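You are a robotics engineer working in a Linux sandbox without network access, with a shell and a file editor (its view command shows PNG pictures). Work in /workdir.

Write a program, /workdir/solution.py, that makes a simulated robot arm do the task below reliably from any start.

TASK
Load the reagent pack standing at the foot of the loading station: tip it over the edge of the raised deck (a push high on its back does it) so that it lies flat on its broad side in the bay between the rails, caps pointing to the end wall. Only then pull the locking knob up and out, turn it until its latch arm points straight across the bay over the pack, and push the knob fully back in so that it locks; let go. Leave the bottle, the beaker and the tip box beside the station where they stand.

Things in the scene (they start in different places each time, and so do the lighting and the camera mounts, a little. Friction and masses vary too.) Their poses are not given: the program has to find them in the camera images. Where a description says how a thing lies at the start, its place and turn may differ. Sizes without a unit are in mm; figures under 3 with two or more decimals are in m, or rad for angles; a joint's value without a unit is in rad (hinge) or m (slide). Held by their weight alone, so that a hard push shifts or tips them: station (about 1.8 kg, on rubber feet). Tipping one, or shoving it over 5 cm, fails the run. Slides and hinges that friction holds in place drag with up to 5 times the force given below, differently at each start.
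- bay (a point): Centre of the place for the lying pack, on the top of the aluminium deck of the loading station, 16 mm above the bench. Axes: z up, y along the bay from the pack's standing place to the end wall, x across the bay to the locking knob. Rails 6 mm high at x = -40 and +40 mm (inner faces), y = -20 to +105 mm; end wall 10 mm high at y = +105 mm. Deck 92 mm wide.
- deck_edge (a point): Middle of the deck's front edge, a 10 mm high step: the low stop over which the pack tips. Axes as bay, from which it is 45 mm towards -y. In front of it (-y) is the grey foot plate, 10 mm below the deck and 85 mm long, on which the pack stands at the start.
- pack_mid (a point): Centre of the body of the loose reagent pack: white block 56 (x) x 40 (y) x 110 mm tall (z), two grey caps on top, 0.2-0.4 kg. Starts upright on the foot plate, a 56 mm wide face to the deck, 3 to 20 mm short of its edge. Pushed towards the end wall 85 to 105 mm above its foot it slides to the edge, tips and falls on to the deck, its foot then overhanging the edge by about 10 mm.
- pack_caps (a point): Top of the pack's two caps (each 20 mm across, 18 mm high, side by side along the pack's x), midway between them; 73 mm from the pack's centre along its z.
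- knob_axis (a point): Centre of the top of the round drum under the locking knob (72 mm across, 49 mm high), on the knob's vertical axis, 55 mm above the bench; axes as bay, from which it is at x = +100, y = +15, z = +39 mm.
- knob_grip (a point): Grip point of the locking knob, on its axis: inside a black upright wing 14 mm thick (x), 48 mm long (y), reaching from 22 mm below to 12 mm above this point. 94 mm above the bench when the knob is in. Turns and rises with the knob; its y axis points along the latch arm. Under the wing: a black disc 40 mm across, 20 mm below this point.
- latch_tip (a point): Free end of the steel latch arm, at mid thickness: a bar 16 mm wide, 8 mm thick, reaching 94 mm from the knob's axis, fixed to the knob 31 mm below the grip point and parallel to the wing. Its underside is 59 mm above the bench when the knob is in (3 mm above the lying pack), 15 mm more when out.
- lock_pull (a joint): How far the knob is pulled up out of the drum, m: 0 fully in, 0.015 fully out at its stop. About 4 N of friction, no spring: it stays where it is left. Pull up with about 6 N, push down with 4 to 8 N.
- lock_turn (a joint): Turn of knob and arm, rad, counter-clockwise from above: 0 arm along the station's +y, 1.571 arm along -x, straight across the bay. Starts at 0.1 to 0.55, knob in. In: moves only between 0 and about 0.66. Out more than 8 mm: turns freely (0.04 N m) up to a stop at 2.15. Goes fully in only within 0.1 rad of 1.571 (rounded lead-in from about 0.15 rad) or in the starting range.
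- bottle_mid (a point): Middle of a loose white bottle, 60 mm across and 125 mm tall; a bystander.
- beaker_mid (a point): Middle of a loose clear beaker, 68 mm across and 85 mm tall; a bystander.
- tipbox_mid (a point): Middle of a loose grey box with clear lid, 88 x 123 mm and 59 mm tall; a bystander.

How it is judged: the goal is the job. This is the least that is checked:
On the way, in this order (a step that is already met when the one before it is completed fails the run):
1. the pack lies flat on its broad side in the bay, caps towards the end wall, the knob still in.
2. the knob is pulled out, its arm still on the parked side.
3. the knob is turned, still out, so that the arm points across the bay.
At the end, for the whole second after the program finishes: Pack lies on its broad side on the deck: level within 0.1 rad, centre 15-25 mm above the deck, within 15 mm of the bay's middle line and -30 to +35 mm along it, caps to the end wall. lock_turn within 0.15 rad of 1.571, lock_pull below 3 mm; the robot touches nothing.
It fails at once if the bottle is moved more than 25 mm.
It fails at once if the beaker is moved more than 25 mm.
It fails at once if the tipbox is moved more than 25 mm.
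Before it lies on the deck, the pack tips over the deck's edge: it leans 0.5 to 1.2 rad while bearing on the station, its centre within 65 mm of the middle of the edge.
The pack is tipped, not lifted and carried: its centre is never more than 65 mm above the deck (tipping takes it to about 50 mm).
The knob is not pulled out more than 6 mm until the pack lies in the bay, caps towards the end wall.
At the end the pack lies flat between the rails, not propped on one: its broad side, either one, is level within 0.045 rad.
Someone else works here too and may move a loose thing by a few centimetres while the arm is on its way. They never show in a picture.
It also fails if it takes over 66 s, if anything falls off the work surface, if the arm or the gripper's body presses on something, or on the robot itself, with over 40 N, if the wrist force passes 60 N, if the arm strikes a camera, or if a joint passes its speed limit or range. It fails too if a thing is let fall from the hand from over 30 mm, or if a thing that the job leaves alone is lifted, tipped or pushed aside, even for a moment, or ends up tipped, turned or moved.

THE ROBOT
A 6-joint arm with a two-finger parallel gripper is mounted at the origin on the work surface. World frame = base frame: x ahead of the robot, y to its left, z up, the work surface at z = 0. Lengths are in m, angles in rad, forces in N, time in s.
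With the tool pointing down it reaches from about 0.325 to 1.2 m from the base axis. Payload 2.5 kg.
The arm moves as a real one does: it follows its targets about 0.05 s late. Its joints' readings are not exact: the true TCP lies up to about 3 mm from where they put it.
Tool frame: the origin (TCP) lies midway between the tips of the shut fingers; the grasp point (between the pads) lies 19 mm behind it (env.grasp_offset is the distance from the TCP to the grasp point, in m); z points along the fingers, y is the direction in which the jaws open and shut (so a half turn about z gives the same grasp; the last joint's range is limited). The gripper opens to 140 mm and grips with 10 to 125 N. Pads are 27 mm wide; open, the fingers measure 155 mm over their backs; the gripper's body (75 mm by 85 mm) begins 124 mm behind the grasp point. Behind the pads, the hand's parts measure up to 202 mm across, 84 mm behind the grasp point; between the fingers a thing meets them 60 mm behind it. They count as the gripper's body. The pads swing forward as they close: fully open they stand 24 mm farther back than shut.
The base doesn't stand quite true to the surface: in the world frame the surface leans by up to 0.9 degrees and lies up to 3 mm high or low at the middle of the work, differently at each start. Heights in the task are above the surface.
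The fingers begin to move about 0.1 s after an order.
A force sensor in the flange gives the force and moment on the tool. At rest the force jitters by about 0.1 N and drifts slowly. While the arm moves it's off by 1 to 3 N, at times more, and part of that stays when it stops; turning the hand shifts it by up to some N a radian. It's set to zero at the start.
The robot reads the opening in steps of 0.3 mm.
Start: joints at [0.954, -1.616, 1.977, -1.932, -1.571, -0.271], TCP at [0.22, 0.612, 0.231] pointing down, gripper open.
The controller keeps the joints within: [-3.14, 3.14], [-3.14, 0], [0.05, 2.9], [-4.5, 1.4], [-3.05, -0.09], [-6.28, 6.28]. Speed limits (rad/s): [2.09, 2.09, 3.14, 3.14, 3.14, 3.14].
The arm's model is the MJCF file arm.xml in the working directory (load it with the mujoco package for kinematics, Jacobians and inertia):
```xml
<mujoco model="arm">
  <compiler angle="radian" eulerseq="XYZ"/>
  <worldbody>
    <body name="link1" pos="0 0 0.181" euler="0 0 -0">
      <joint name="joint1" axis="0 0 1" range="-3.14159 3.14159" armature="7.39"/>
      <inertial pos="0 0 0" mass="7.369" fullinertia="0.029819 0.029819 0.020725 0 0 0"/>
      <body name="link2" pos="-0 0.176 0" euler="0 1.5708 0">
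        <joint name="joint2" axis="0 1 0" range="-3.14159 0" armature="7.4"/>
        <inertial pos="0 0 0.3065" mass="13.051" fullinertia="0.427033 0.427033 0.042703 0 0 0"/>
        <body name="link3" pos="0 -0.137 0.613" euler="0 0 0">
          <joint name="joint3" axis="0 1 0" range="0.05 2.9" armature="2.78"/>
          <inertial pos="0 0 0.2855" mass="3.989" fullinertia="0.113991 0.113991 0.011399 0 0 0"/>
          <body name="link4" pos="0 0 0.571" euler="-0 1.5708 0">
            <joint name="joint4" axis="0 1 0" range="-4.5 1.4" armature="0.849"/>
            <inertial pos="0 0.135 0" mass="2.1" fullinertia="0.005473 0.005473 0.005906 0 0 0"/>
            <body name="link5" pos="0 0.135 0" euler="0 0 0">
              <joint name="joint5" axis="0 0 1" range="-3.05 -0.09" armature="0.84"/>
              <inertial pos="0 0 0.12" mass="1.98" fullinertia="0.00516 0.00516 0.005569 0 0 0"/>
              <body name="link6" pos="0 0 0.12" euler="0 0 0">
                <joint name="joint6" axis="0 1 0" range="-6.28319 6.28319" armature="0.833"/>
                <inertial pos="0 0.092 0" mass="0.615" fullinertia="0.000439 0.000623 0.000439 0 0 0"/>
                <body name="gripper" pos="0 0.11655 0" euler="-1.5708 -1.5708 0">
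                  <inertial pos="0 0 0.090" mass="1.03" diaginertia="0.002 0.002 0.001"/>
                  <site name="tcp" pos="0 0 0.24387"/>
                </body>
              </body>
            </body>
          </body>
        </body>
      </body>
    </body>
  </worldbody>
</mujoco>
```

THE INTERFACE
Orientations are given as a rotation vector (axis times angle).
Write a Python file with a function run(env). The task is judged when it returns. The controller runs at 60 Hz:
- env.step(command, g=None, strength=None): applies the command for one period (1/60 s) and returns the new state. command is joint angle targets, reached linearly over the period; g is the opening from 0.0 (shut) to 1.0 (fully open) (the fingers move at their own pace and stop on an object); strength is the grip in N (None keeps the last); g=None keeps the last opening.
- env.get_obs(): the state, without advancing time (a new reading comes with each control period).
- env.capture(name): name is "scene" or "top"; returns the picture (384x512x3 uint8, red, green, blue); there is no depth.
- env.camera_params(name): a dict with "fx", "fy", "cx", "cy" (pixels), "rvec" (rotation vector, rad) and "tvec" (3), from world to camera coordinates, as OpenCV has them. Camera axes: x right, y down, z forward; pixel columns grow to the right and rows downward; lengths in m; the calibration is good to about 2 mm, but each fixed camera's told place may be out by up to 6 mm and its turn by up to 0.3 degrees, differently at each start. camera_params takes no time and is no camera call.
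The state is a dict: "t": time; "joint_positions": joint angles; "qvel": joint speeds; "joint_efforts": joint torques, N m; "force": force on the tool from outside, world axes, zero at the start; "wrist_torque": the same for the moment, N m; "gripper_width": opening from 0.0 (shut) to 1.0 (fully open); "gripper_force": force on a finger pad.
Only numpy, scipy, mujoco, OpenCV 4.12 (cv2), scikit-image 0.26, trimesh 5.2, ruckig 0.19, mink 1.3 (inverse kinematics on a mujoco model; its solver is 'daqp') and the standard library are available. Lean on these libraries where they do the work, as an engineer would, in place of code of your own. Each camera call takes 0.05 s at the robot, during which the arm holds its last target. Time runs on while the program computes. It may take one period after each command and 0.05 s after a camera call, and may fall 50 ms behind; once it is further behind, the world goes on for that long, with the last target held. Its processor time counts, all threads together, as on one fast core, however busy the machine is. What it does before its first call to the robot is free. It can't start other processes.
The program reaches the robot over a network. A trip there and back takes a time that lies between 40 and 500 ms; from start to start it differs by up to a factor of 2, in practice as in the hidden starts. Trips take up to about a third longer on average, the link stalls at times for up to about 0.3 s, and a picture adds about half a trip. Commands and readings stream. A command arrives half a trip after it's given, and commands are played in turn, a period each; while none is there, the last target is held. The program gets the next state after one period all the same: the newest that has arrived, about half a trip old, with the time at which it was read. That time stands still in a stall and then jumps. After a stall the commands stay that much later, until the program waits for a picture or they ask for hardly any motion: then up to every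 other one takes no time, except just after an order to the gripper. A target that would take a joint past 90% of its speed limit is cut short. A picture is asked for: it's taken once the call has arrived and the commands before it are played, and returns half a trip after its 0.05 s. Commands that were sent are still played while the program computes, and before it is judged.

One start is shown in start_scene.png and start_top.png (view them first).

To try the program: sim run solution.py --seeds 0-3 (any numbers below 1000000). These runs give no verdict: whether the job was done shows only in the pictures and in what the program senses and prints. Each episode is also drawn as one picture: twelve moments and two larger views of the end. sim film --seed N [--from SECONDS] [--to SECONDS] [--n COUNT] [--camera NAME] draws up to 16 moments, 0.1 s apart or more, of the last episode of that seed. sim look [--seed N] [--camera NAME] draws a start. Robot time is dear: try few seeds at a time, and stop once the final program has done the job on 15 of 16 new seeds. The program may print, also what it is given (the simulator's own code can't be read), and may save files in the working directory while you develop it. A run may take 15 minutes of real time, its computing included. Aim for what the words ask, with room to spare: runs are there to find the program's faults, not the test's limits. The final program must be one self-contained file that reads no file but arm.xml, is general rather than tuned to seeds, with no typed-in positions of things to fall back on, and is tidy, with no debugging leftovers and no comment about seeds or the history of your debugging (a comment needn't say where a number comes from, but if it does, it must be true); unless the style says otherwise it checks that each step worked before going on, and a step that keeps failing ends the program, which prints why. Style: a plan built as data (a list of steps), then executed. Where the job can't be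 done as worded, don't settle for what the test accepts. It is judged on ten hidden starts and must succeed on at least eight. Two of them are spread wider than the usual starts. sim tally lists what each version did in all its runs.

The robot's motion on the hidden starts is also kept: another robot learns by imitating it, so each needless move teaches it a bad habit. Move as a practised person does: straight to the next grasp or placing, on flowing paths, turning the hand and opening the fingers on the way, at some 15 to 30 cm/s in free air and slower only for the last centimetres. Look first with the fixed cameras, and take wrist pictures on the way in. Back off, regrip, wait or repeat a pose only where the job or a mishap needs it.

View /workdir/start_scene.png

View /workdir/start_top.png

```bash
cd /workdir; ls -la; sim --help; sim run --help; sim look --help; sim film --help; nproc
```

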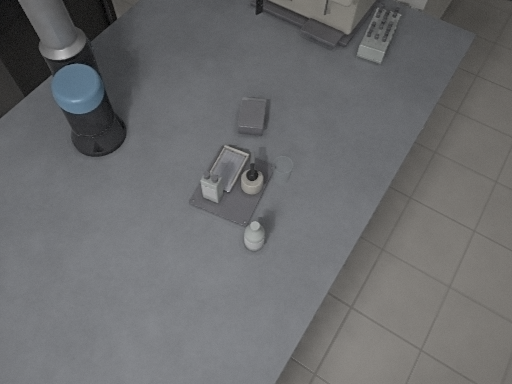

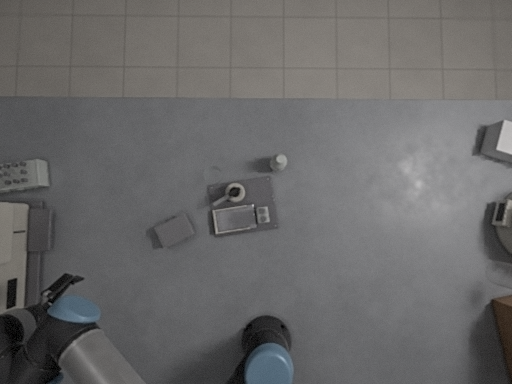

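```text
total 468
drwxr-xr-x  3 agent agent   4096 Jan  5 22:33 .
drwxr-xr-x 23 root  root    4096 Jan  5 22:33 ..
-rw-r--r--  1 agent agent   1916 Jan  1  1970 arm.xml
drwxr-xr-x  2 agent agent   4096 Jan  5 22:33 pics
-rw-r--r--  1 agent agent 224845 Jan  1  1970 start_scene.png
-rw-r--r--  1 agent agent 236334 Jan  1  1970 start_top.png
usage: sim [-h] {run,look,film,tally} ...

positional arguments:
  {run,look,film,tally}

options:
  -h, --help            show this help message and exit
usage: sim run [-h] [--seeds SEEDS] [--film] program

positional arguments:
  program

options:
  -h, --help     show this help message and exit
  --seeds SEEDS
  --film
usage: sim look [-h] [--seed SEED] [--camera CAMERA]

options:
  -h, --help       show this help message and exit
  --seed SEED
  --camera CAMERA
usage: sim film [-h] [--seed SEED] [--from START] [--to STOP] [--n N]
                [--camera CAMERA]

options:
  -h, --help       show this help message and exit
  --seed SEED
  --from START
  --to STOP
  --n N
  --camera CAMERA
4
```

```bash
cd /workdir; python -c "
import cv2
a=cv2.imread('start_scene.png')[125:265,170:310];b=cv2.imread('start_top.png')[135:275,170:310]
import numpy as np
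cv2.imwrite('z.png',cv2.resize(np.hstack([a,b]),None,fx=6,fy=6,interpolation=cv2.INTER_CUBIC)*1.4)
"; sim look --seed 1; sim look --seed 1 --camera top; ls pics; sim tally; python -c "import mujoco;print(mujoco.__version__)"; pip list 2>/dev/null
```

View /workdir/z.png

```text
picture: /workdir/pics/look_1.png
picture: /workdir/pics/look_2.png
look_1.png
look_2.png
no runs yet
3.10.0
[ WARN:0@0.041] global loadsave.cpp:1063 imwrite_ Unsupported depth image for selected encoder is fallbacked to CV_8U.
```

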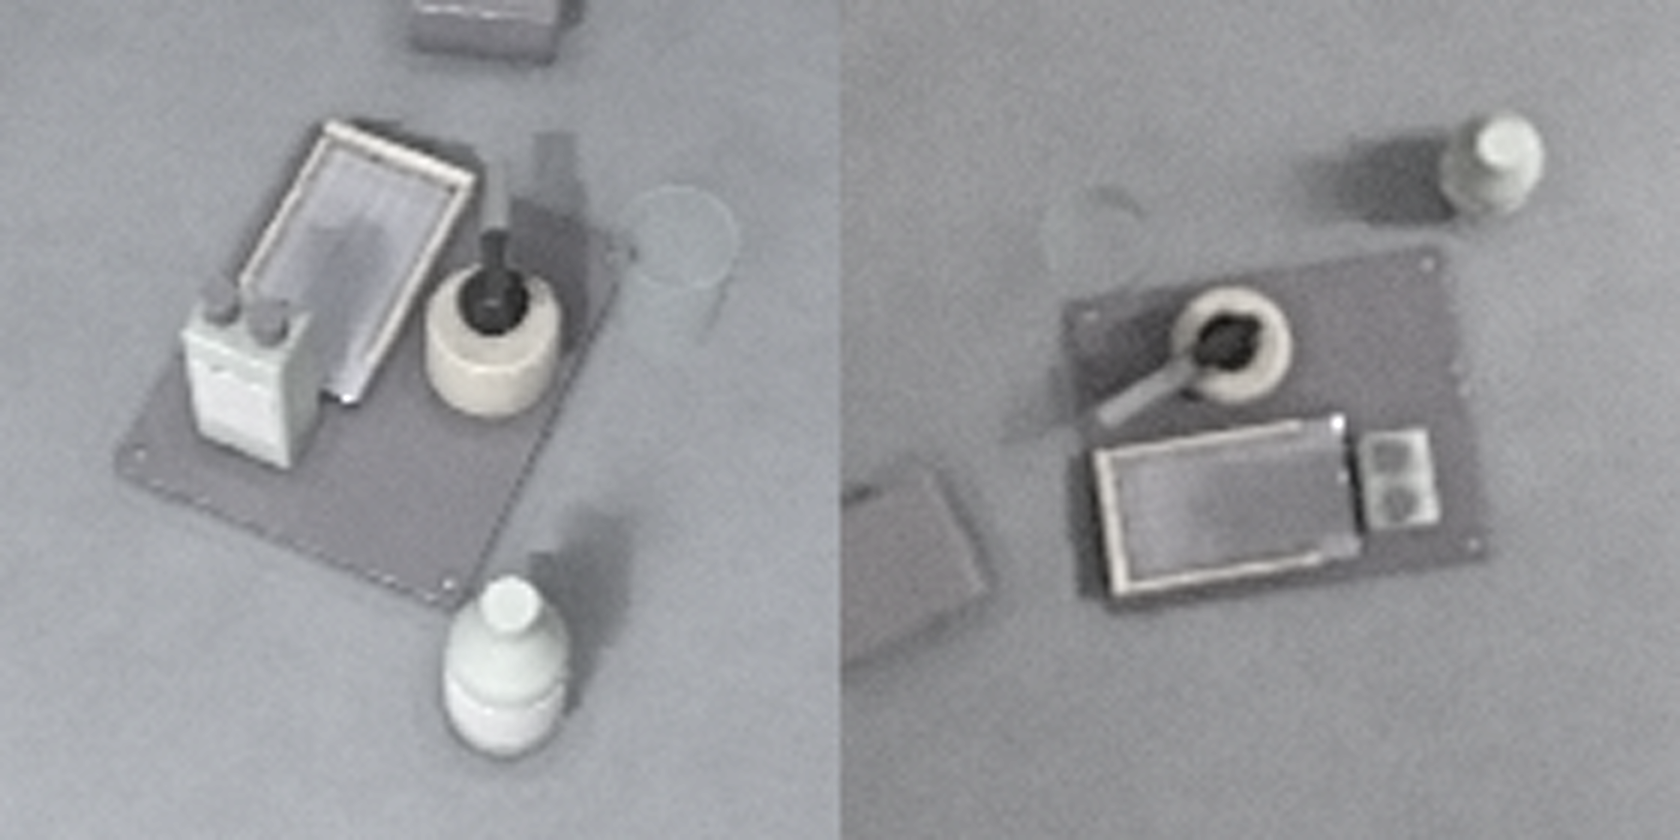

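```bash
cd /workdir; mkdir -p data; cat > probe.py <<'E'
import numpy as np, pickle, glob, os
def run(env):
    o=env.get_obs(); t0=o['t']
    d={}
    ts=[]
    for n in('top','scene'):
        d[n]=env.capture(n); d[n+'_p']=env.camera_params(n); ts.append(env.get_obs()['t'])
    k=len(glob.glob('/workdir/data/s*.pkl'))
    name='/workdir/data/s%06d.pkl'%(int(abs(d['top_p']['tvec'][0])*1e9)%1000000)
    pickle.dump(d,open(name,'wb'))
    print(name,t0,ts,env.grasp_offset)
    if k<1: print(o,d['top_p'],d['scene_p'])
E
time sim run probe.py --seeds 0-11; ls data pics
```

View /workdir/pics/look_1.png

```text
seed 0: ran (1.55 s)
  peaks (forces smoothed over 0.04 s; joint_speed as a share of its limit): {'wrist_N': 0.03, 'joint_speed': 0.0}
  printed:
    /workdir/data/s788857.pkl 0.0 [0.1, 0.225] 0.0188
seed 1: ran (1.55 s)
  peaks (forces smoothed over 0.04 s; joint_speed as a share of its limit): {'wrist_N': 0.03, 'joint_speed': 0.0}
  printed:
    /workdir/data/s301788.pkl 0.0 [0.0917, 0.2167] 0.0188
    {'t': 0.0, 'joint_positions': array([ 0.95400444, -1.61628831,  1.97740456, -1.93191725, -1.57079306,
           -0.2709874 ]), 'qvel': array([-0.00030102,  0.00035391, -0.00113117, -0.00049261,  0.00191235,
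            0.00121921]), 'joint_efforts': array([-6.42697305e-01, -3.96182989e+01, -4.47916341e+01, -4.30420785e+00,
           -1.31694590e-03,  2.47342687e-02]), 'force': array([0., 0., 0.]), 'wrist_torque': array([0.01160014, 0.00773298, 0.00437106]), 'gripper_force': 0.0, 'gripper_width': 0.9989642857142856} {'fx': 321.92706635421285, 'fy': 321.92706635421285, 'cx': 254.0285301239626, 'cy': 189.7625160477789, 'rvec': array([ 2.1492693 , -2.19313371,  0.10438272]), 'tvec': array([0.06730179, 0.59145746, 1.21717952])} {'fx': 443.2578419011831, 'fy': 443.2578419011831, 'cx': 247.77015580030178, 'cy': 190.54547352724546, 'rvec': array([ 2.50350079,  0.71977955, -0.21103446]), 'tvec': array([-0.52271644, -0.15933756,  1.59566195])}
seed 2: ran (1.7 s)
  peaks (forces smoothed over 0.04 s; joint_speed as a share of its limit): {'wrist_N': 0.03, 'joint_speed': 0.0}
  printed:
    /workdir/data/s161695.pkl 0.0 [0.225, 0.3667] 0.0188
seed 3: ran (1.57 s)
  peaks (forces smoothed over 0.04 s; joint_speed as a share of its limit): {'wrist_N': 0.04, 'joint_speed': 0.0}
  printed:
    /workdir/data/s887113.pkl 0.0 [0.1, 0.2417] 0.0188
seed 4: ran (1.54 s)
  peaks (forces smoothed over 0.04 s; joint_speed as a share of its limit): {'wrist_N': 0.03, 'joint_speed': 0.0}
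  printed:
    /workdir/data/s466158.pkl 0.0 [0.1, 0.2083] 0.0188
seed 5: ran (1.79 s)
  peaks (forces smoothed over 0.04 s; joint_speed as a share of its limit): {'wrist_N': 0.03, 'joint_speed': 0.0}
  printed:
    /workdir/data/s037089.pkl 0.0 [0.1, 0.4583] 0.0188
seed 6: ran (1.57 s)
  peaks (forces smoothed over 0.04 s; joint_speed as a share of its limit): {'wrist_N': 0.03, 'joint_speed': 0.0}
  printed:
    /workdir/data/s537353.pkl 0.0 [0.1, 0.2583] 0.0188
seed 7: ran (1.57 s)
  peaks (forces smoothed over 0.04 s; joint_speed as a share of its limit): {'wrist_N': 0.03, 'joint_speed': 0.0}
  printed:
    /workdir/data/s295625.pkl 0.0 [0.1, 0.25] 0.0188
seed 8: ran (1.56 s)
  peaks (forces smoothed over 0.04 s; joint_speed as a share of its limit): {'wrist_N': 0.05, 'joint_speed': 0.0}
  printed:
    /workdir/data/s719697.pkl 0.0 [0.1, 0.2333] 0.0188
seed 9: ran (1.54 s)
  peaks (forces smoothed over 0.04 s; joint_speed as a share of its limit): {'wrist_N': 0.03, 'joint_speed': 0.0}
  printed:
    /workdir/data/s896460.pkl 0.0 [0.1, 0.2167] 0.0188
seed 10: ran (1.53 s)
  peaks (forces smoothed over 0.04 s; joint_speed as a share of its limit): {'wrist_N': 0.03, 'joint_speed': 0.0}
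  printed:
    /workdir/data/s846730.pkl 0.0 [0.1, 0.2167] 0.0188
seed 11: ran (1.56 s)
  peaks (forces smoothed over 0.04 s; joint_speed as a share of its limit): {'wrist_N': 0.03, 'joint_speed': 0.0}
  printed:
    /workdir/data/s992485.pkl 0.0 [0.1083, 0.2333] 0.0188
12 run
data:
s037089.pkl
s161695.pkl
s295625.pkl
s301788.pkl
s466158.pkl
s537353.pkl
s719697.pkl
s788857.pkl
s846730.pkl
s887113.pkl
s896460.pkl
s992485.pkl

pics:
look_1.png
look_2.png

real	0m8.814s
user	0m0.017s
sys	0m0.008s
```

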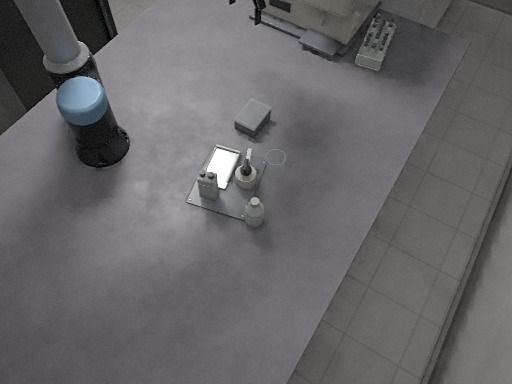

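```bash
cd /workdir; i=0; for s in 788857 301788 161695 887113 466158 037089 537353 295625 719697 896460 846730 992485; do mv data/s$s.pkl data/seed$i.pkl; i=$((i+1)); done
cat > mont.py <<'E'
import pickle,cv2,numpy as np
for n in('top','scene'):
    T=[]
    for i in range(12):
        d=pickle.load(open(f'data/seed{i}.pkl','rb'));p=d[n+'_p']
        R=cv2.Rodrigues(p['rvec'])[0];print(n,i,(-R.T@p['tvec']).round(3),round(p['fx']))
        im=d[n][110:290,150:350] if n=='top' else d[n][95:275,130:330]
        T.append(cv2.resize(im[...,::-1],None,fx=2.5,fy=2.5,interpolation=cv2.INTER_CUBIC))
    cv2.imwrite(f'm_{n}.png',np.vstack([np.hstack(T[k*4:k*4+4]) for k in range(3)]))
E
python mont.py
```

View /workdir/m_top.png

View /workdir/m_scene.png

```text
top 0 [0.474 0.033 1.249] 322
top 1 [0.472 0.056 1.269] 322
top 2 [0.464 0.058 1.272] 322
top 3 [0.462 0.049 1.27 ] 322
top 4 [0.469 0.045 1.275] 322
top 5 [0.467 0.05  1.258] 322
top 6 [0.507 0.037 1.264] 322
top 7 [0.444 0.03  1.252] 322
top 8 [0.495 0.065 1.264] 322
top 9 [0.48  0.061 1.272] 322
top 10 [0.506 0.037 1.28 ] 322
top 11 [0.456 0.053 1.275] 322
scene 0 [ 0.948 -0.532  1.313] 443
scene 1 [ 0.966 -0.541  1.273] 443
scene 2 [ 0.963 -0.528  1.295] 443
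scene 3 [ 0.946 -0.535  1.303] 443
scene 4 [ 0.975 -0.501  1.303] 443
scene 5 [ 0.954 -0.549  1.292] 443
scene 6 [ 0.963 -0.53   1.305] 443
scene 7 [ 0.932 -0.553  1.273] 443
scene 8 [ 0.987 -0.52   1.274] 443
scene 9 [ 0.968 -0.507  1.286] 443
scene 10 [ 0.964 -0.523  1.294] 443
scene 11 [ 0.934 -0.498  1.302] 443
```

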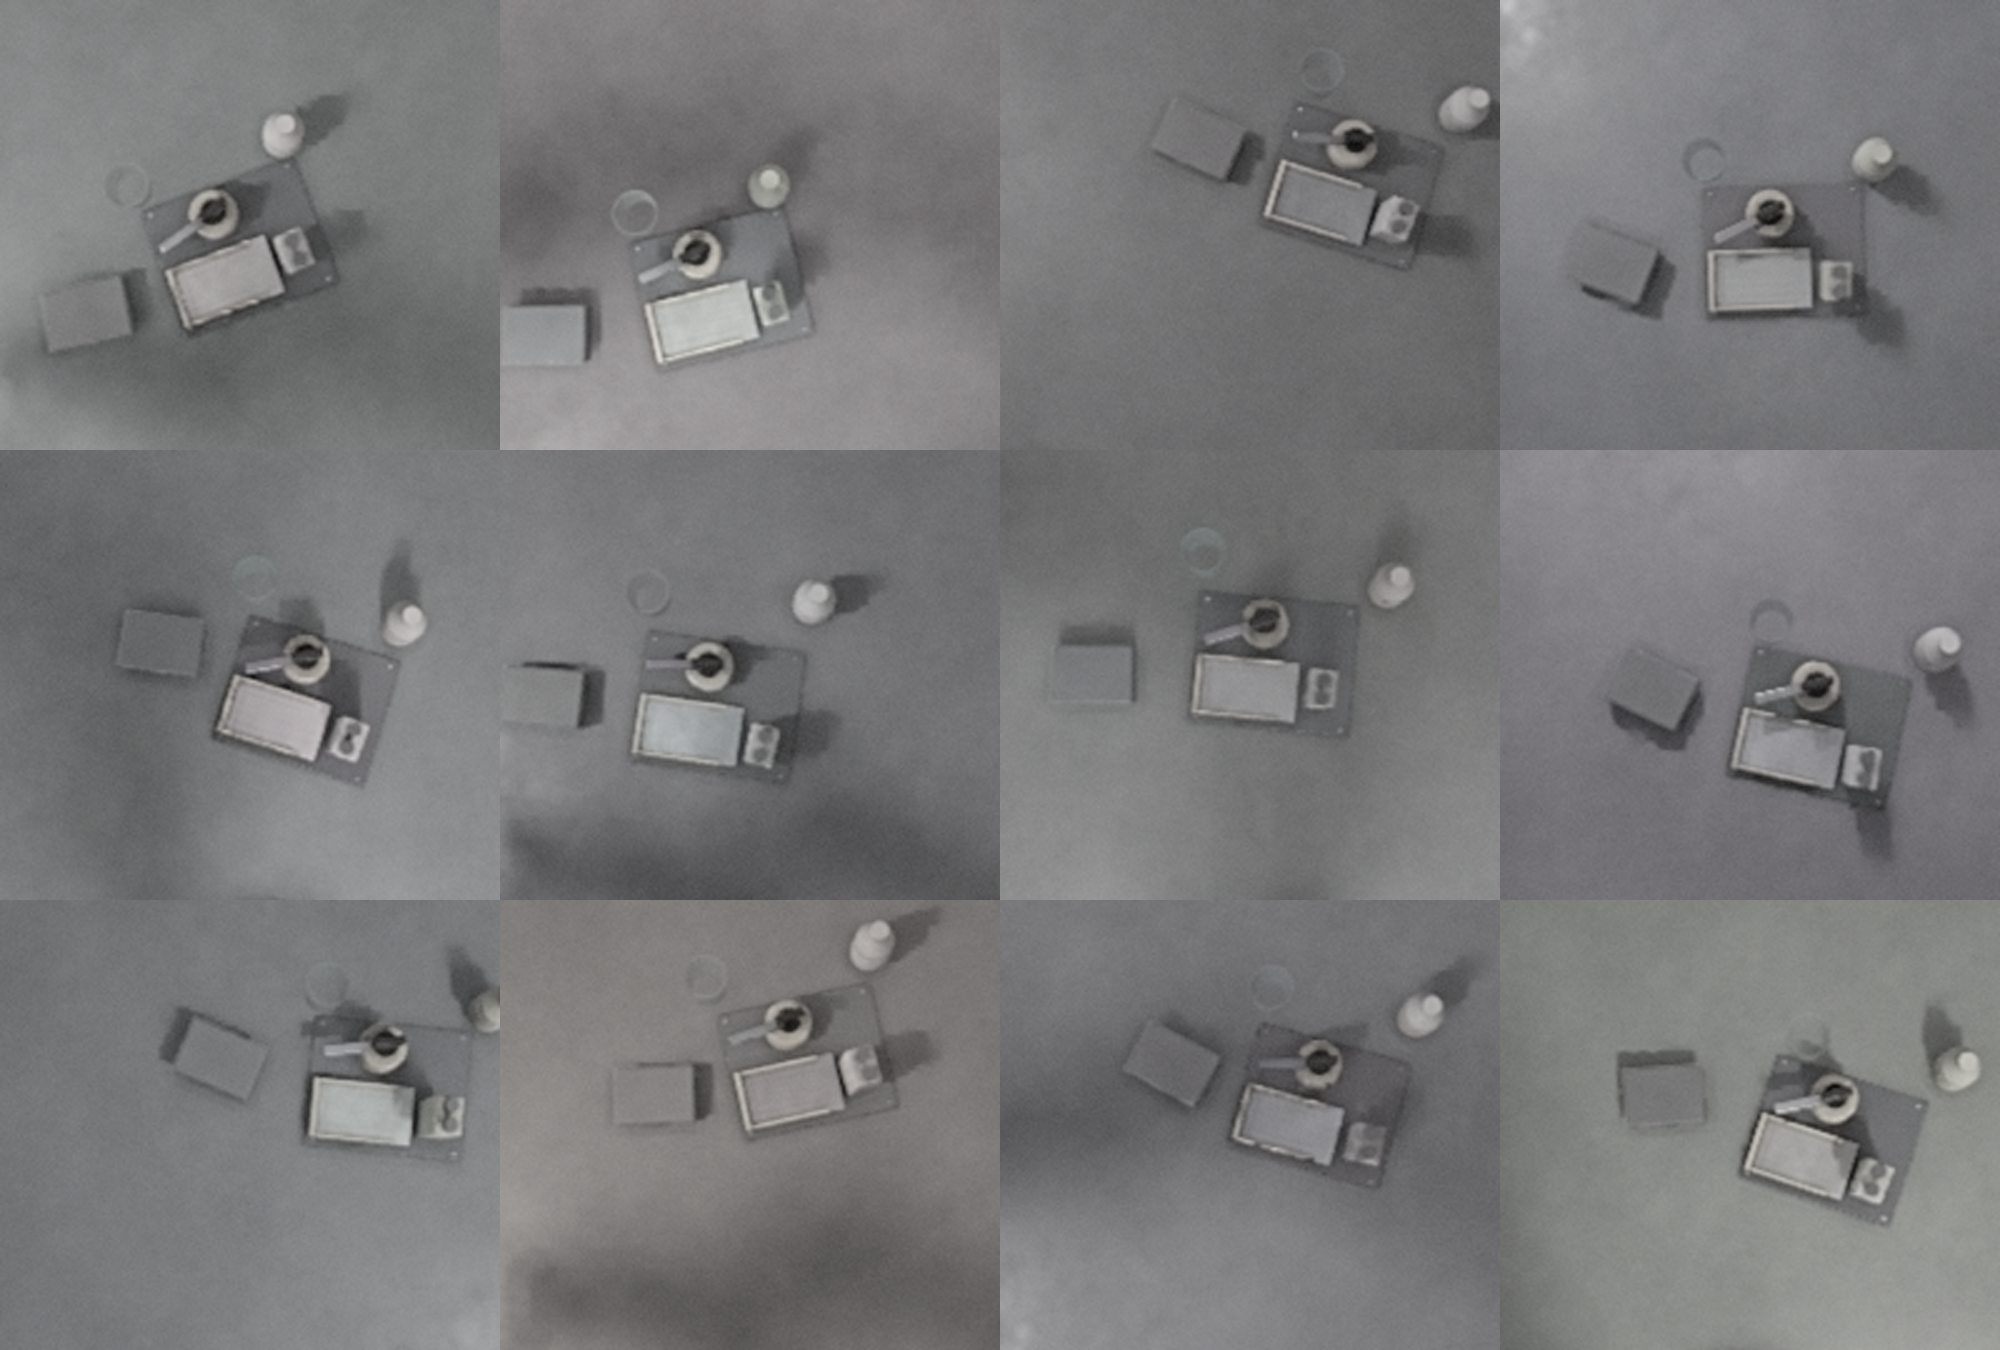

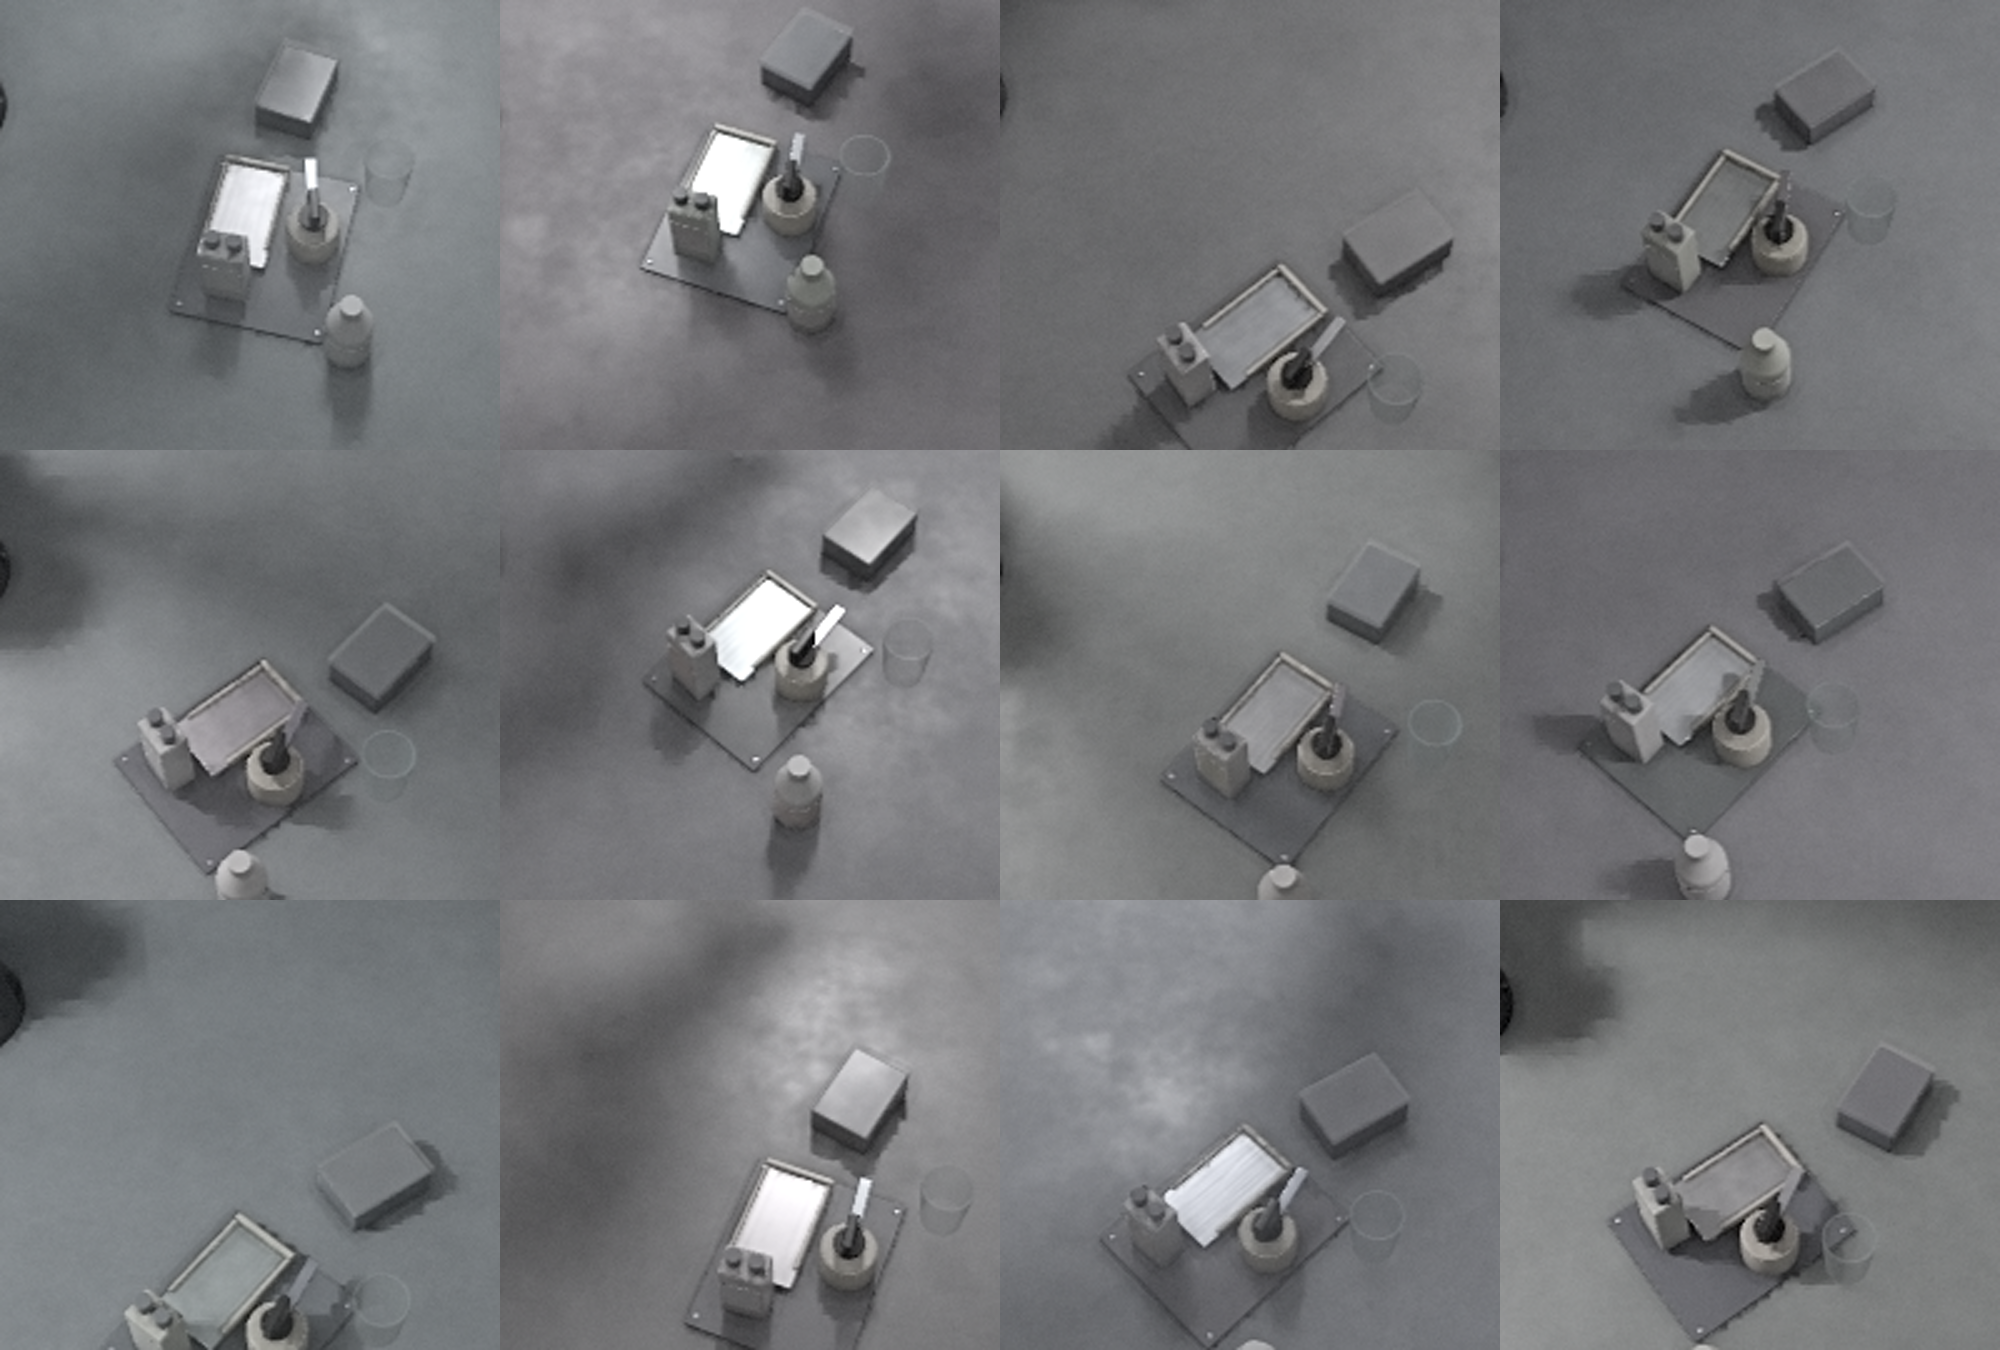

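```bash
cd /workdir; cat > avg.py <<'E'
import pickle,cv2,numpy as np
def H(p,z):
    R=cv2.Rodrigues(p['rvec'])[0];K=np.array([[p['fx'],0,p['cx']],[0,p['fy'],p['cy']],[0,0,1]])
    return K@np.c_[R[:,0],R[:,1],R[:,2]*z+p['tvec']]
T=np.full((320,320),.4,np.float32)
def rect(x0,x1,y0,y1,v): T[160+y0:160+y1,120+x0:120+x1]=v
rect(-55,145,-130,115,.35);rect(-46,46,-45,111,.6);cv2.circle(T,(220,175),36,.6,-1);cv2.circle(T,(220,175),21,.1,-1)
hp=lambda a,s:a-cv2.GaussianBlur(a,(0,0),s)
A=[];B=[]
for i in range(12):
    d=pickle.load(open(f'data/seed{i}.pkl','rb'));g=d['top'].mean(2).astype(np.float32)
    G=np.array([[.002,0,.1],[0,.002,-.5],[0,0,1]])
    o=hp(np.log(cv2.warpPerspective(g,H(d['top_p'],.016)@G,(400,500),flags=cv2.WARP_INVERSE_MAP|1)+10),12)
    best=(0,)
    for a in np.arange(-.6,.6,.01):
        c,s=np.cos(a),np.sin(a);M=2*np.array([[c,s],[-s,c]]);M=np.c_[M,np.array([120,160])-M@[90,90]]
        t=hp(np.log(cv2.warpAffine(cv2.GaussianBlur(T,(0,0),3),M,(181,181),flags=cv2.WARP_INVERSE_MAP|1,borderMode=1)),12)
        _,v,_,l=cv2.minMaxLoc(cv2.matchTemplate(o,t,cv2.TM_CCOEFF_NORMED))
        if v>best[0]:best=(v,.1+.002*(l[0]+90),-.5+.002*(l[1]+90),a)
    print(i,np.round(best,3))
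    v,x,y,a=best;c,s=np.cos(a),np.sin(a)
    S=np.array([[c,-s,x],[s,c,y],[0,0,1]])@np.array([[1/3000,0,-.1],[0,-1/3000,.15],[0,0,1]])
    A.append(cv2.warpPerspective(g,H(d['top_p'],.016)@S,(900,900),flags=cv2.WARP_INVERSE_MAP|2))
a=np.mean(A,0);a=np.clip((a-30)*1.8,0,255).astype(np.uint8);a=cv2.cvtColor(a,8)
for k in range(0,900,30):
    for j in range(0,900,30): cv2.circle(a,(k,j),2 if k%150==0 and j%150==0 else 0,(0,0,255),-1)
cv2.imwrite('z.png',a)
E
python avg.py
```

View /workdir/z.png

```text
0 [0.636 0.488 0.066 0.35 ]
1 [0.673 0.418 0.12  0.23 ]
2 [ 0.543  0.596 -0.086 -0.35 ]
3 [0.653 0.454 0.034 0.04 ]
4 [ 0.583  0.488  0.008 -0.3  ]
5 [ 0.643  0.46   0.124 -0.14 ]
6 [ 0.614  0.54   0.028 -0.08 ]
7 [ 0.615  0.438 -0.012 -0.22 ]
8 [ 0.468  0.582 -0.158 -0.16 ]
9 [ 0.579  0.648 -0.058  0.47 ]
10 [ 0.621  0.528 -0.04  -0.26 ]
11 [ 0.53   0.496 -0.03  -0.34 ]
```

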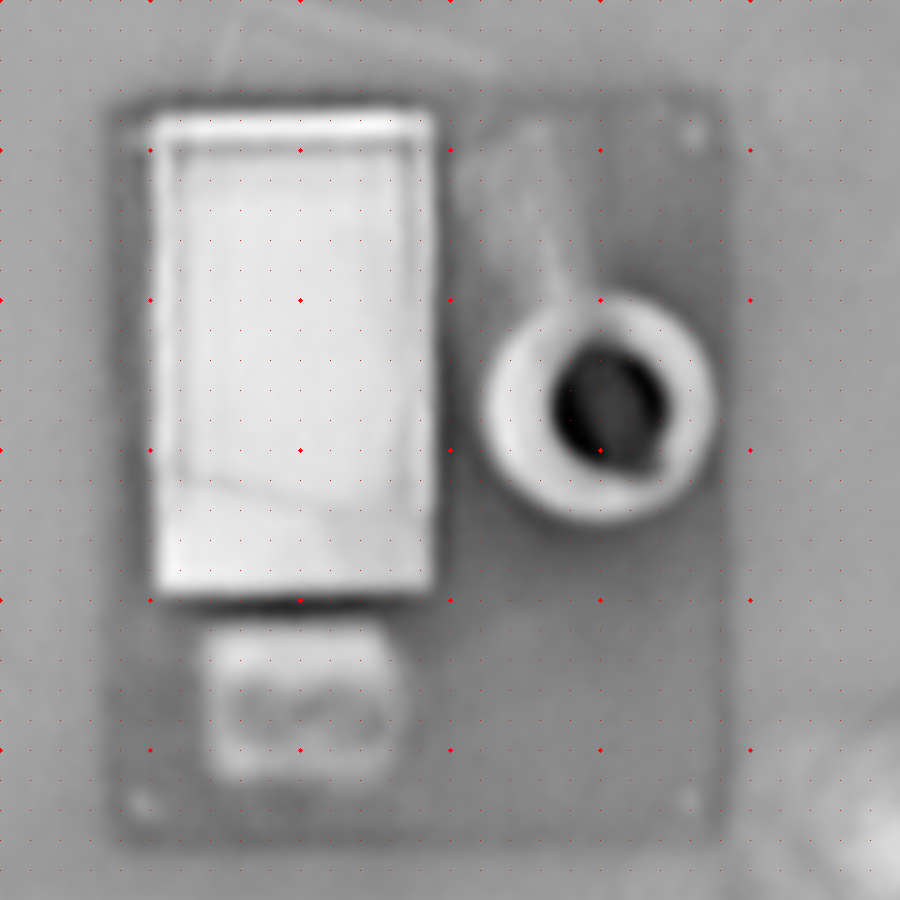

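```bash
cd /workdir; cat > vis.py <<'E'
import cv2
import numpy as np
from scipy.spatial.transform import Rotation

cv2.setNumThreads(1)
MM = 1e-3
DECK_HEIGHT = 16 * MM
KNOB_XY = np.array([100, 15]) * MM


def frame(position=(0, 0, 0), yaw=0.0, lean=0.0):
    """Homogeneous transform: turned by `yaw` about z, then by `lean` about its own x."""
    c, s, cl, sl = np.cos(yaw), np.sin(yaw), np.cos(lean), np.sin(lean)
    x, y, z = position
    return np.array([[c, -s * cl, s * sl, x], [s, c * cl, -c * sl, y], [0, sl, cl, z], [0, 0, 0, 1]])


def apply(transform, points):
    return np.asarray(points) @ transform[:3, :3].T + transform[:3, 3]


class Prism:
    """Upright convex prism, sizes in mm. Neighbouring sides of a round one share a shade."""
    SHADES = 8

    def __init__(self, outline, z0, z1):
        n = len(outline)
        outline = np.asarray(outline, float)
        self.vertices = np.vstack([np.c_[outline, [z0] * n], np.c_[outline, [z1] * n]]) * MM
        edges = np.roll(outline, -1, 0) - outline
        self.faces = [np.arange(n), np.arange(n, 2 * n)]
        self.faces += [np.array([i, (i + 1) % n, n + (i + 1) % n, n + i]) for i in range(n)]
        self.normals = np.vstack([[0, 0, -1], [0, 0, 1], np.c_[edges[:, 1], -edges[:, 0], [0] * n]])
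        self.anchors = self.vertices[[face[0] for face in self.faces]]
        self.shades = [0, 1] + [2 + i * (self.SHADES - 2) // n for i in range(n)]


def box(x0, x1, y0, y1, z0, z1):
    return Prism([(x0, y0), (x1, y0), (x1, y1), (x0, y1)], z0, z1)


def cylinder(x, y, radius, z0, z1, sides=18):
    a = np.arange(sides) * 2 * np.pi / sides
    return Prism(np.c_[x + radius * np.cos(a), y + radius * np.sin(a)], z0, z1)


BASE = [box(-62, 142, -130, 117, -16, -10), box(-46, 46, -45, 113, -10, 0),
        box(-36, 36, -45, 101, 0, 0), box(-46, -40, -20, 105, 0, 6), box(-46, 46, 105, 113, 0, 10), box(40, 46, -20, 105, 0, 6)]
DRUM = [cylinder(100, 15, 36, -10, 39)]
KNOB = [box(-8, 8, 0, 94, 43, 51), cylinder(0, 0, 20, 51, 60), box(-7, 7, -24, 24, 58, 90)]
PACK = [box(-28, 28, -20, 20, -55, 55), cylinder(-14, 0, 10, 55, 73, 12), cylinder(14, 0, 10, 55, 73, 12)]

YAW, TURN, PACK_X, PACK_Y, PACK_YAW = range(2, 7)


def scene_parts(p, lying):
    station = frame((p[0], p[1], DECK_HEIGHT), p[YAW])
    pack = frame((p[PACK_X], p[PACK_Y], (20 if lying else 45) * MM), p[PACK_YAW], -np.pi / 2 * lying)
    return [(BASE, station), (PACK[::-1] if lying else PACK, station @ pack), (DRUM, station),
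            (KNOB, station @ frame((*KNOB_XY, 0), p[TURN]))]


class View:
    def __init__(self, picture, params):
        self.grey = np.log(picture.mean(2, dtype=np.float32) + 30)
        rotation = Rotation.from_rotvec(params["rvec"]).as_matrix()
        lens = np.array([[params["fx"], 0, params["cx"]], [0, params["fy"], params["cy"]], [0, 0, 1]])
        self.matrix = lens @ np.c_[rotation, params["tvec"]]
        self.eye = -rotation.T @ params["tvec"]

    def project(self, points):
        h = apply(self.matrix, points)
        return h[..., :2] / h[..., 2:]

    def sample(self, x, y, z):
        """Brightness at world points; the arguments broadcast to a 2-D array."""
        pixels = self.project(np.stack(np.broadcast_arrays(x, y, z), -1)).astype(np.float32)
        return cv2.remap(self.grey, pixels, None, cv2.INTER_LINEAR, borderMode=cv2.BORDER_REPLICATE)


def find_station(top):
    """Rough (x, y, yaw, turn)."""
    x, y = np.meshgrid(np.arange(0.2, 1.05, 3 * MM), np.arange(-0.6, 0.6, 3 * MM))
    radius = np.hypot(*np.mgrid[-15:16, -15:16]) * 3
    ring = np.select([radius < 20, radius < 37], [-1.0, 0.6], 0.0).astype(np.float32)
    match = cv2.matchTemplate(top.sample(x, y, 65 * MM), ring, cv2.TM_CCOEFF_NORMED)
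    rows, cols = np.nonzero(match == cv2.dilate(match, np.ones((21, 21))))
    best = np.argsort(-match[rows, cols])[:4]
    u, v = (g.ravel() for g in np.mgrid[-60:61:4, -52:124:4] * MM)
    deck = (np.abs(u) < 46 * MM) & (v > -45 * MM) & (v < 113 * MM)
    deck = (deck - deck.mean()) / deck.std()
    yaws = np.arange(-np.pi, np.pi, 0.025)
    offsets = np.exp(1j * yaws)[:, None] * (u + 1j * v - complex(*KNOB_XY))
    found = []
    for r, c in zip(rows[best], cols[best]):
        knob = complex(x[r + 15, c + 15], y[r + 15, c + 15])
        seen = top.sample((knob + offsets).real, (knob + offsets).imag, DECK_HEIGHT)
        score = seen @ deck / len(deck) / (seen.std(1) + 0.02)
        found.append((score.max() + match[r, c], yaws[score.argmax()], knob))
    score, yaw, knob = max(found, key=lambda f: f[0])
    turns = np.arange(0, 0.7, 0.02)
    def strip(across):
        points = knob + np.exp(1j * (yaw + turns))[:, None] * (across + 1j * np.arange(42, 80, 3)) * MM
        return top.sample(points.real, points.imag, 67 * MM).mean(1)
    turn = turns[np.argmax(np.minimum(strip(-4) - strip(-12), strip(4) - strip(12)))]
    bay = knob - np.exp(1j * yaw) * complex(*KNOB_XY)
    return np.array([bay.real, bay.imag, yaw, turn]), sorted(f[0] for f in found)[::-1]


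class Patch:
    """The part of a view round some world points, compared with drawings of a model."""
    FINE = 4

    def __init__(self, view, points):
        self.view = view
        pixels = view.project(points)
        self.corner = np.maximum(pixels.min(0).astype(int), 0)
        far = pixels.max(0).astype(int) + 1
        self.grey = view.grey[self.corner[1]:far[1], self.corner[0]:far[0]]
        self.seen = self.detail(self.grey)

    @staticmethod
    def detail(image):
        return (image - 0.8 * cv2.blur(image, (9, 9))).ravel()

    def draw(self, parts):
        labels = np.zeros(np.multiply(self.grey.shape, self.FINE), np.uint8)
        first = 1
        for solids, pose in parts:
            eye = (self.view.eye - pose[:3, 3]) @ pose[:3, :3]
            for solid in solids:
                pixels = self.view.project(apply(pose, solid.vertices)) - self.corner
                pixels = np.rint(((pixels + 0.5) * self.FINE - 0.5) * 16).astype(np.int32)
                for i in np.flatnonzero(((eye - solid.anchors) * solid.normals).sum(1) > 0):
                    cv2.fillConvexPoly(labels, pixels[solid.faces[i]], first + solid.shades[i], cv2.LINE_8, 4)
                first += Prism.SHADES
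        return labels

    def shade(self, labels, shades):
        image = cv2.resize(cv2.LUT(labels, shades), self.grey.shape[::-1], interpolation=cv2.INTER_AREA)
        return self.detail(cv2.GaussianBlur(image, (3, 3), self.view.blur))

    def best_shades(self, labels, weights):
        used = np.flatnonzero(cv2.calcHist([labels], [0], None, [256], [0, 256]))
        basis = np.array([self.shade(labels, row) for row in np.eye(256, dtype=np.float32)[used]])
        mean = self.grey.mean()
        weighted = basis * weights
        shades = np.full(256, mean, np.float32)
        shades[used] += np.linalg.solve(weighted @ basis.T + 0.3 * np.eye(len(used)), weighted @ (self.seen - mean * basis.sum(0)))
        return shades


def fit(patches, model, values, steps, own, rounds):
    """values: one row per patch. first `own` columns are separate."""
    values = np.array(values, float)
    free = np.flatnonzero(steps)
    size = len(steps) + own * len(patches)
    weights = [np.ones_like(p.seen) for p in patches]
    slots = [np.where(free < own, len(steps) + own * k + free, free) for k in range(len(patches))]
    shades = [None] * len(patches)
    for it in range(rounds):
        normal, gradient, misfit = 1e-3 * np.eye(size), np.zeros(size), []
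        for k, patch in enumerate(patches):
            labels = patch.draw(model(values[k]))
            if it % 2 == 0:
                shades[k] = patch.best_shades(labels, weights[k])
            drawn = patch.shade(labels, shades[k])
            error = patch.seen - drawn
            weights[k] = 1 / (1 + (error / 0.08) ** 2)
            slope = np.array([patch.shade(patch.draw(model(values[k] + d)), shades[k])
                              - patch.shade(patch.draw(model(values[k] - d)), shades[k]) for d in np.diag(steps)[free]]) / 2
            normal[np.ix_(slots[k], slots[k])] += slope * weights[k] @ slope.T
            gradient[slots[k]] += slope * weights[k] @ error
            misfit.append(error.var() / patch.seen.var())
            patch.drawn = drawn
        change = np.clip(1.3 * np.linalg.solve(normal, gradient), -3, 3)
        for k in range(len(patches)):
            values[k, free] += change[slots[k]] * steps[free]
        if np.abs(change).max() < 0.1:
            break
    return values, misfit, it
E
cat > tv.py <<'E'
from vis import *
import pickle,time,itertools
np.set_printoptions(precision=4,suppress=True,linewidth=200)
T=[]
for i in range(12):
    d=pickle.load(open(f'data/seed{i}.pkl','rb'));t=time.process_time()
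    V=[View(d[n],d[n+'_p']) for n in('top','scene')];V[0].blur=.7;V[1].blur=.5
    p,sc=find_station(V[0]);t1=time.process_time()
    p=np.r_[p,0,-.076,0]
    S=frame((p[0],p[1],.016),p[2])
    pts=apply(S,np.array([(-75,-145,-16),(155,-145,-16),(155,130,-16),(-75,130,-16),(-50,-110,120),(-50,-40,120),(100,120,60)])*MM)
    P=[Patch(v,pts) for v in V];st=np.array([.0015,.0015,.015,.03,.0015,.0015,.05])
    v,m,it=fit(P,lambda p:scene_parts(p,False),[p,p],st,2,12);t2=time.process_time()
    print(i,np.array(sc[:2]),p[:4],v[0],(v[1,:2]-v[0,:2])*1e3,np.array(m),it,round(t1-t,2),round(t2-t1,2))
    row=[]
    for q in P:
        for a in(q.seen,q.drawn):
            row.append(cv2.resize(np.clip(128+(a-q.seen.mean()).reshape(q.grey.shape)*220,0,255).astype(np.uint8),(330,330),interpolation=2))
    T.append(np.hstack(row))
    s=[fit([P[k]],lambda p:scene_parts(p,False),[v[k]],st,2,8)[0][0] for k in(0,1)]
    print('     diff',(s[1]-s[0])[2:])
cv2.imwrite('z.png',np.vstack([T[k] for k in(0,3,8,10)]))
E
OMP_NUM_THREADS=1 OPENBLAS_NUM_THREADS=1 python tv.py
```

View /workdir/z.png

```text
0 [1.5928 0.7168] [0.4854 0.0641 0.3334 0.3   ] [ 0.4859  0.0631  0.3488  0.2802  0.0049 -0.0759  0.0463] [-6.8032  1.9043] [0.3271 0.5977] 11 0.07 0.22
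     diff [ 0.0064  0.0069 -0.0043  0.0023 -0.0068]
1 [1.5401 0.7249] [0.4173 0.1176 0.2084 0.2   ] [ 0.4168  0.1164  0.2215  0.1741  0.0025 -0.0768  0.1004] [ 1.5951 -2.9083] [0.352  0.7325] 11 0.05 0.22
     diff [-0.0025 -0.0435  0.0015 -0.0021  0.0181]
2 [1.4762 0.6672] [ 0.5893 -0.0851 -0.3166  0.28  ] [ 0.588  -0.0862 -0.2916  0.3105 -0.0011 -0.0766 -0.0796] [-1.3688  2.6357] [0.343  0.6893] 11 0.05 0.25
     diff [-0.0039  0.0839 -0.0039  0.0002 -0.009 ]
3 [1.5096 0.6211] [0.452  0.0332 0.0584 0.42  ] [ 0.4533  0.032   0.0631  0.4274 -0.005  -0.0772 -0.0303] [-0.8964 -0.6646] [0.3104 0.4968] 5 0.07 0.11
     diff [ 0.0106 -0.0283  0.0011  0.0014  0.0121]
4 [1.5118 0.577 ] [ 0.4839  0.0084 -0.2916  0.5   ] [ 0.4848  0.0067 -0.2905  0.5188 -0.0001 -0.0774 -0.0822] [-2.8726  2.6029] [0.3263 0.5159] 9 0.06 0.19
     diff [ 0.0059 -0.0321 -0.0015  0.0007 -0.0034]
5 [1.5653 0.655 ] [ 0.4589  0.1248 -0.1666  0.12  ] [ 0.4581  0.122  -0.1505  0.1484 -0.0056 -0.0797 -0.1075] [ 0.1166 -3.2707] [0.2833 0.5028] 11 0.06 0.22
     diff [ 0.0064  0.0192 -0.0021 -0.0026 -0.0282]
6 [1.5706 0.6331] [ 0.537   0.0272 -0.0916  0.4   ] [ 0.5373  0.0268 -0.078   0.4133  0.0047 -0.076  -0.0492] [2.3289 3.9179] [0.2436 0.4506] 7 0.05 0.15
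     diff [-0.001   0.0089 -0.0006 -0.0005 -0.0268]
7 [1.515  0.6431] [ 0.4351 -0.0112 -0.2166  0.44  ] [ 0.4371 -0.0131 -0.1982  0.4662 -0.0023 -0.0756  0.0836] [-2.666   4.1977] [0.2981 0.4647] 5 0.05 0.12
     diff [-0.0089  0.0221  0.     -0.0005  0.043 ]
8 [1.3692 0.6337] [ 0.5792 -0.1613 -0.0666  0.26  ] [ 0.5765 -0.1599 -0.0666  0.2111  0.0014 -0.0741  0.0171] [ 3.3365 -2.5379] [0.4101 0.6613] 7 0.05 0.17
     diff [-0.0017 -0.0297  0.0042  0.0039 -0.0298]
9 [1.4649 0.6821] [ 0.6264 -0.03    0.1834  0.16  ] [ 0.6246 -0.0298  0.1989  0.1714  0.0019 -0.0768  0.0713] [-1.2114 -1.2316] [0.3641 0.7044] 9 0.06 0.2
     diff [ 0.0147  0.0415 -0.0022 -0.001  -0.0014]
10 [1.5947 0.4944] [ 0.5256 -0.0391 -0.2666  0.3   ] [ 0.5254 -0.0403 -0.2395  0.2947 -0.0005 -0.0819  0.0194] [3.4122 5.092 ] [0.3196 0.4214] 9 0.06 0.2
     diff [ 0.0001  0.0101 -0.0002  0.     -0.0234]
11 [1.4092 0.6313] [ 0.4933 -0.0311 -0.3166  0.54  ] [ 0.4924 -0.0315 -0.3235  0.5442 -0.0053 -0.0721 -0.0854] [ 2.3552 -4.6866] [0.3609 0.53  ] 11 0.05 0.25
     diff [ 0.0008 -0.0227 -0.0008  0.0017 -0.0188]
```

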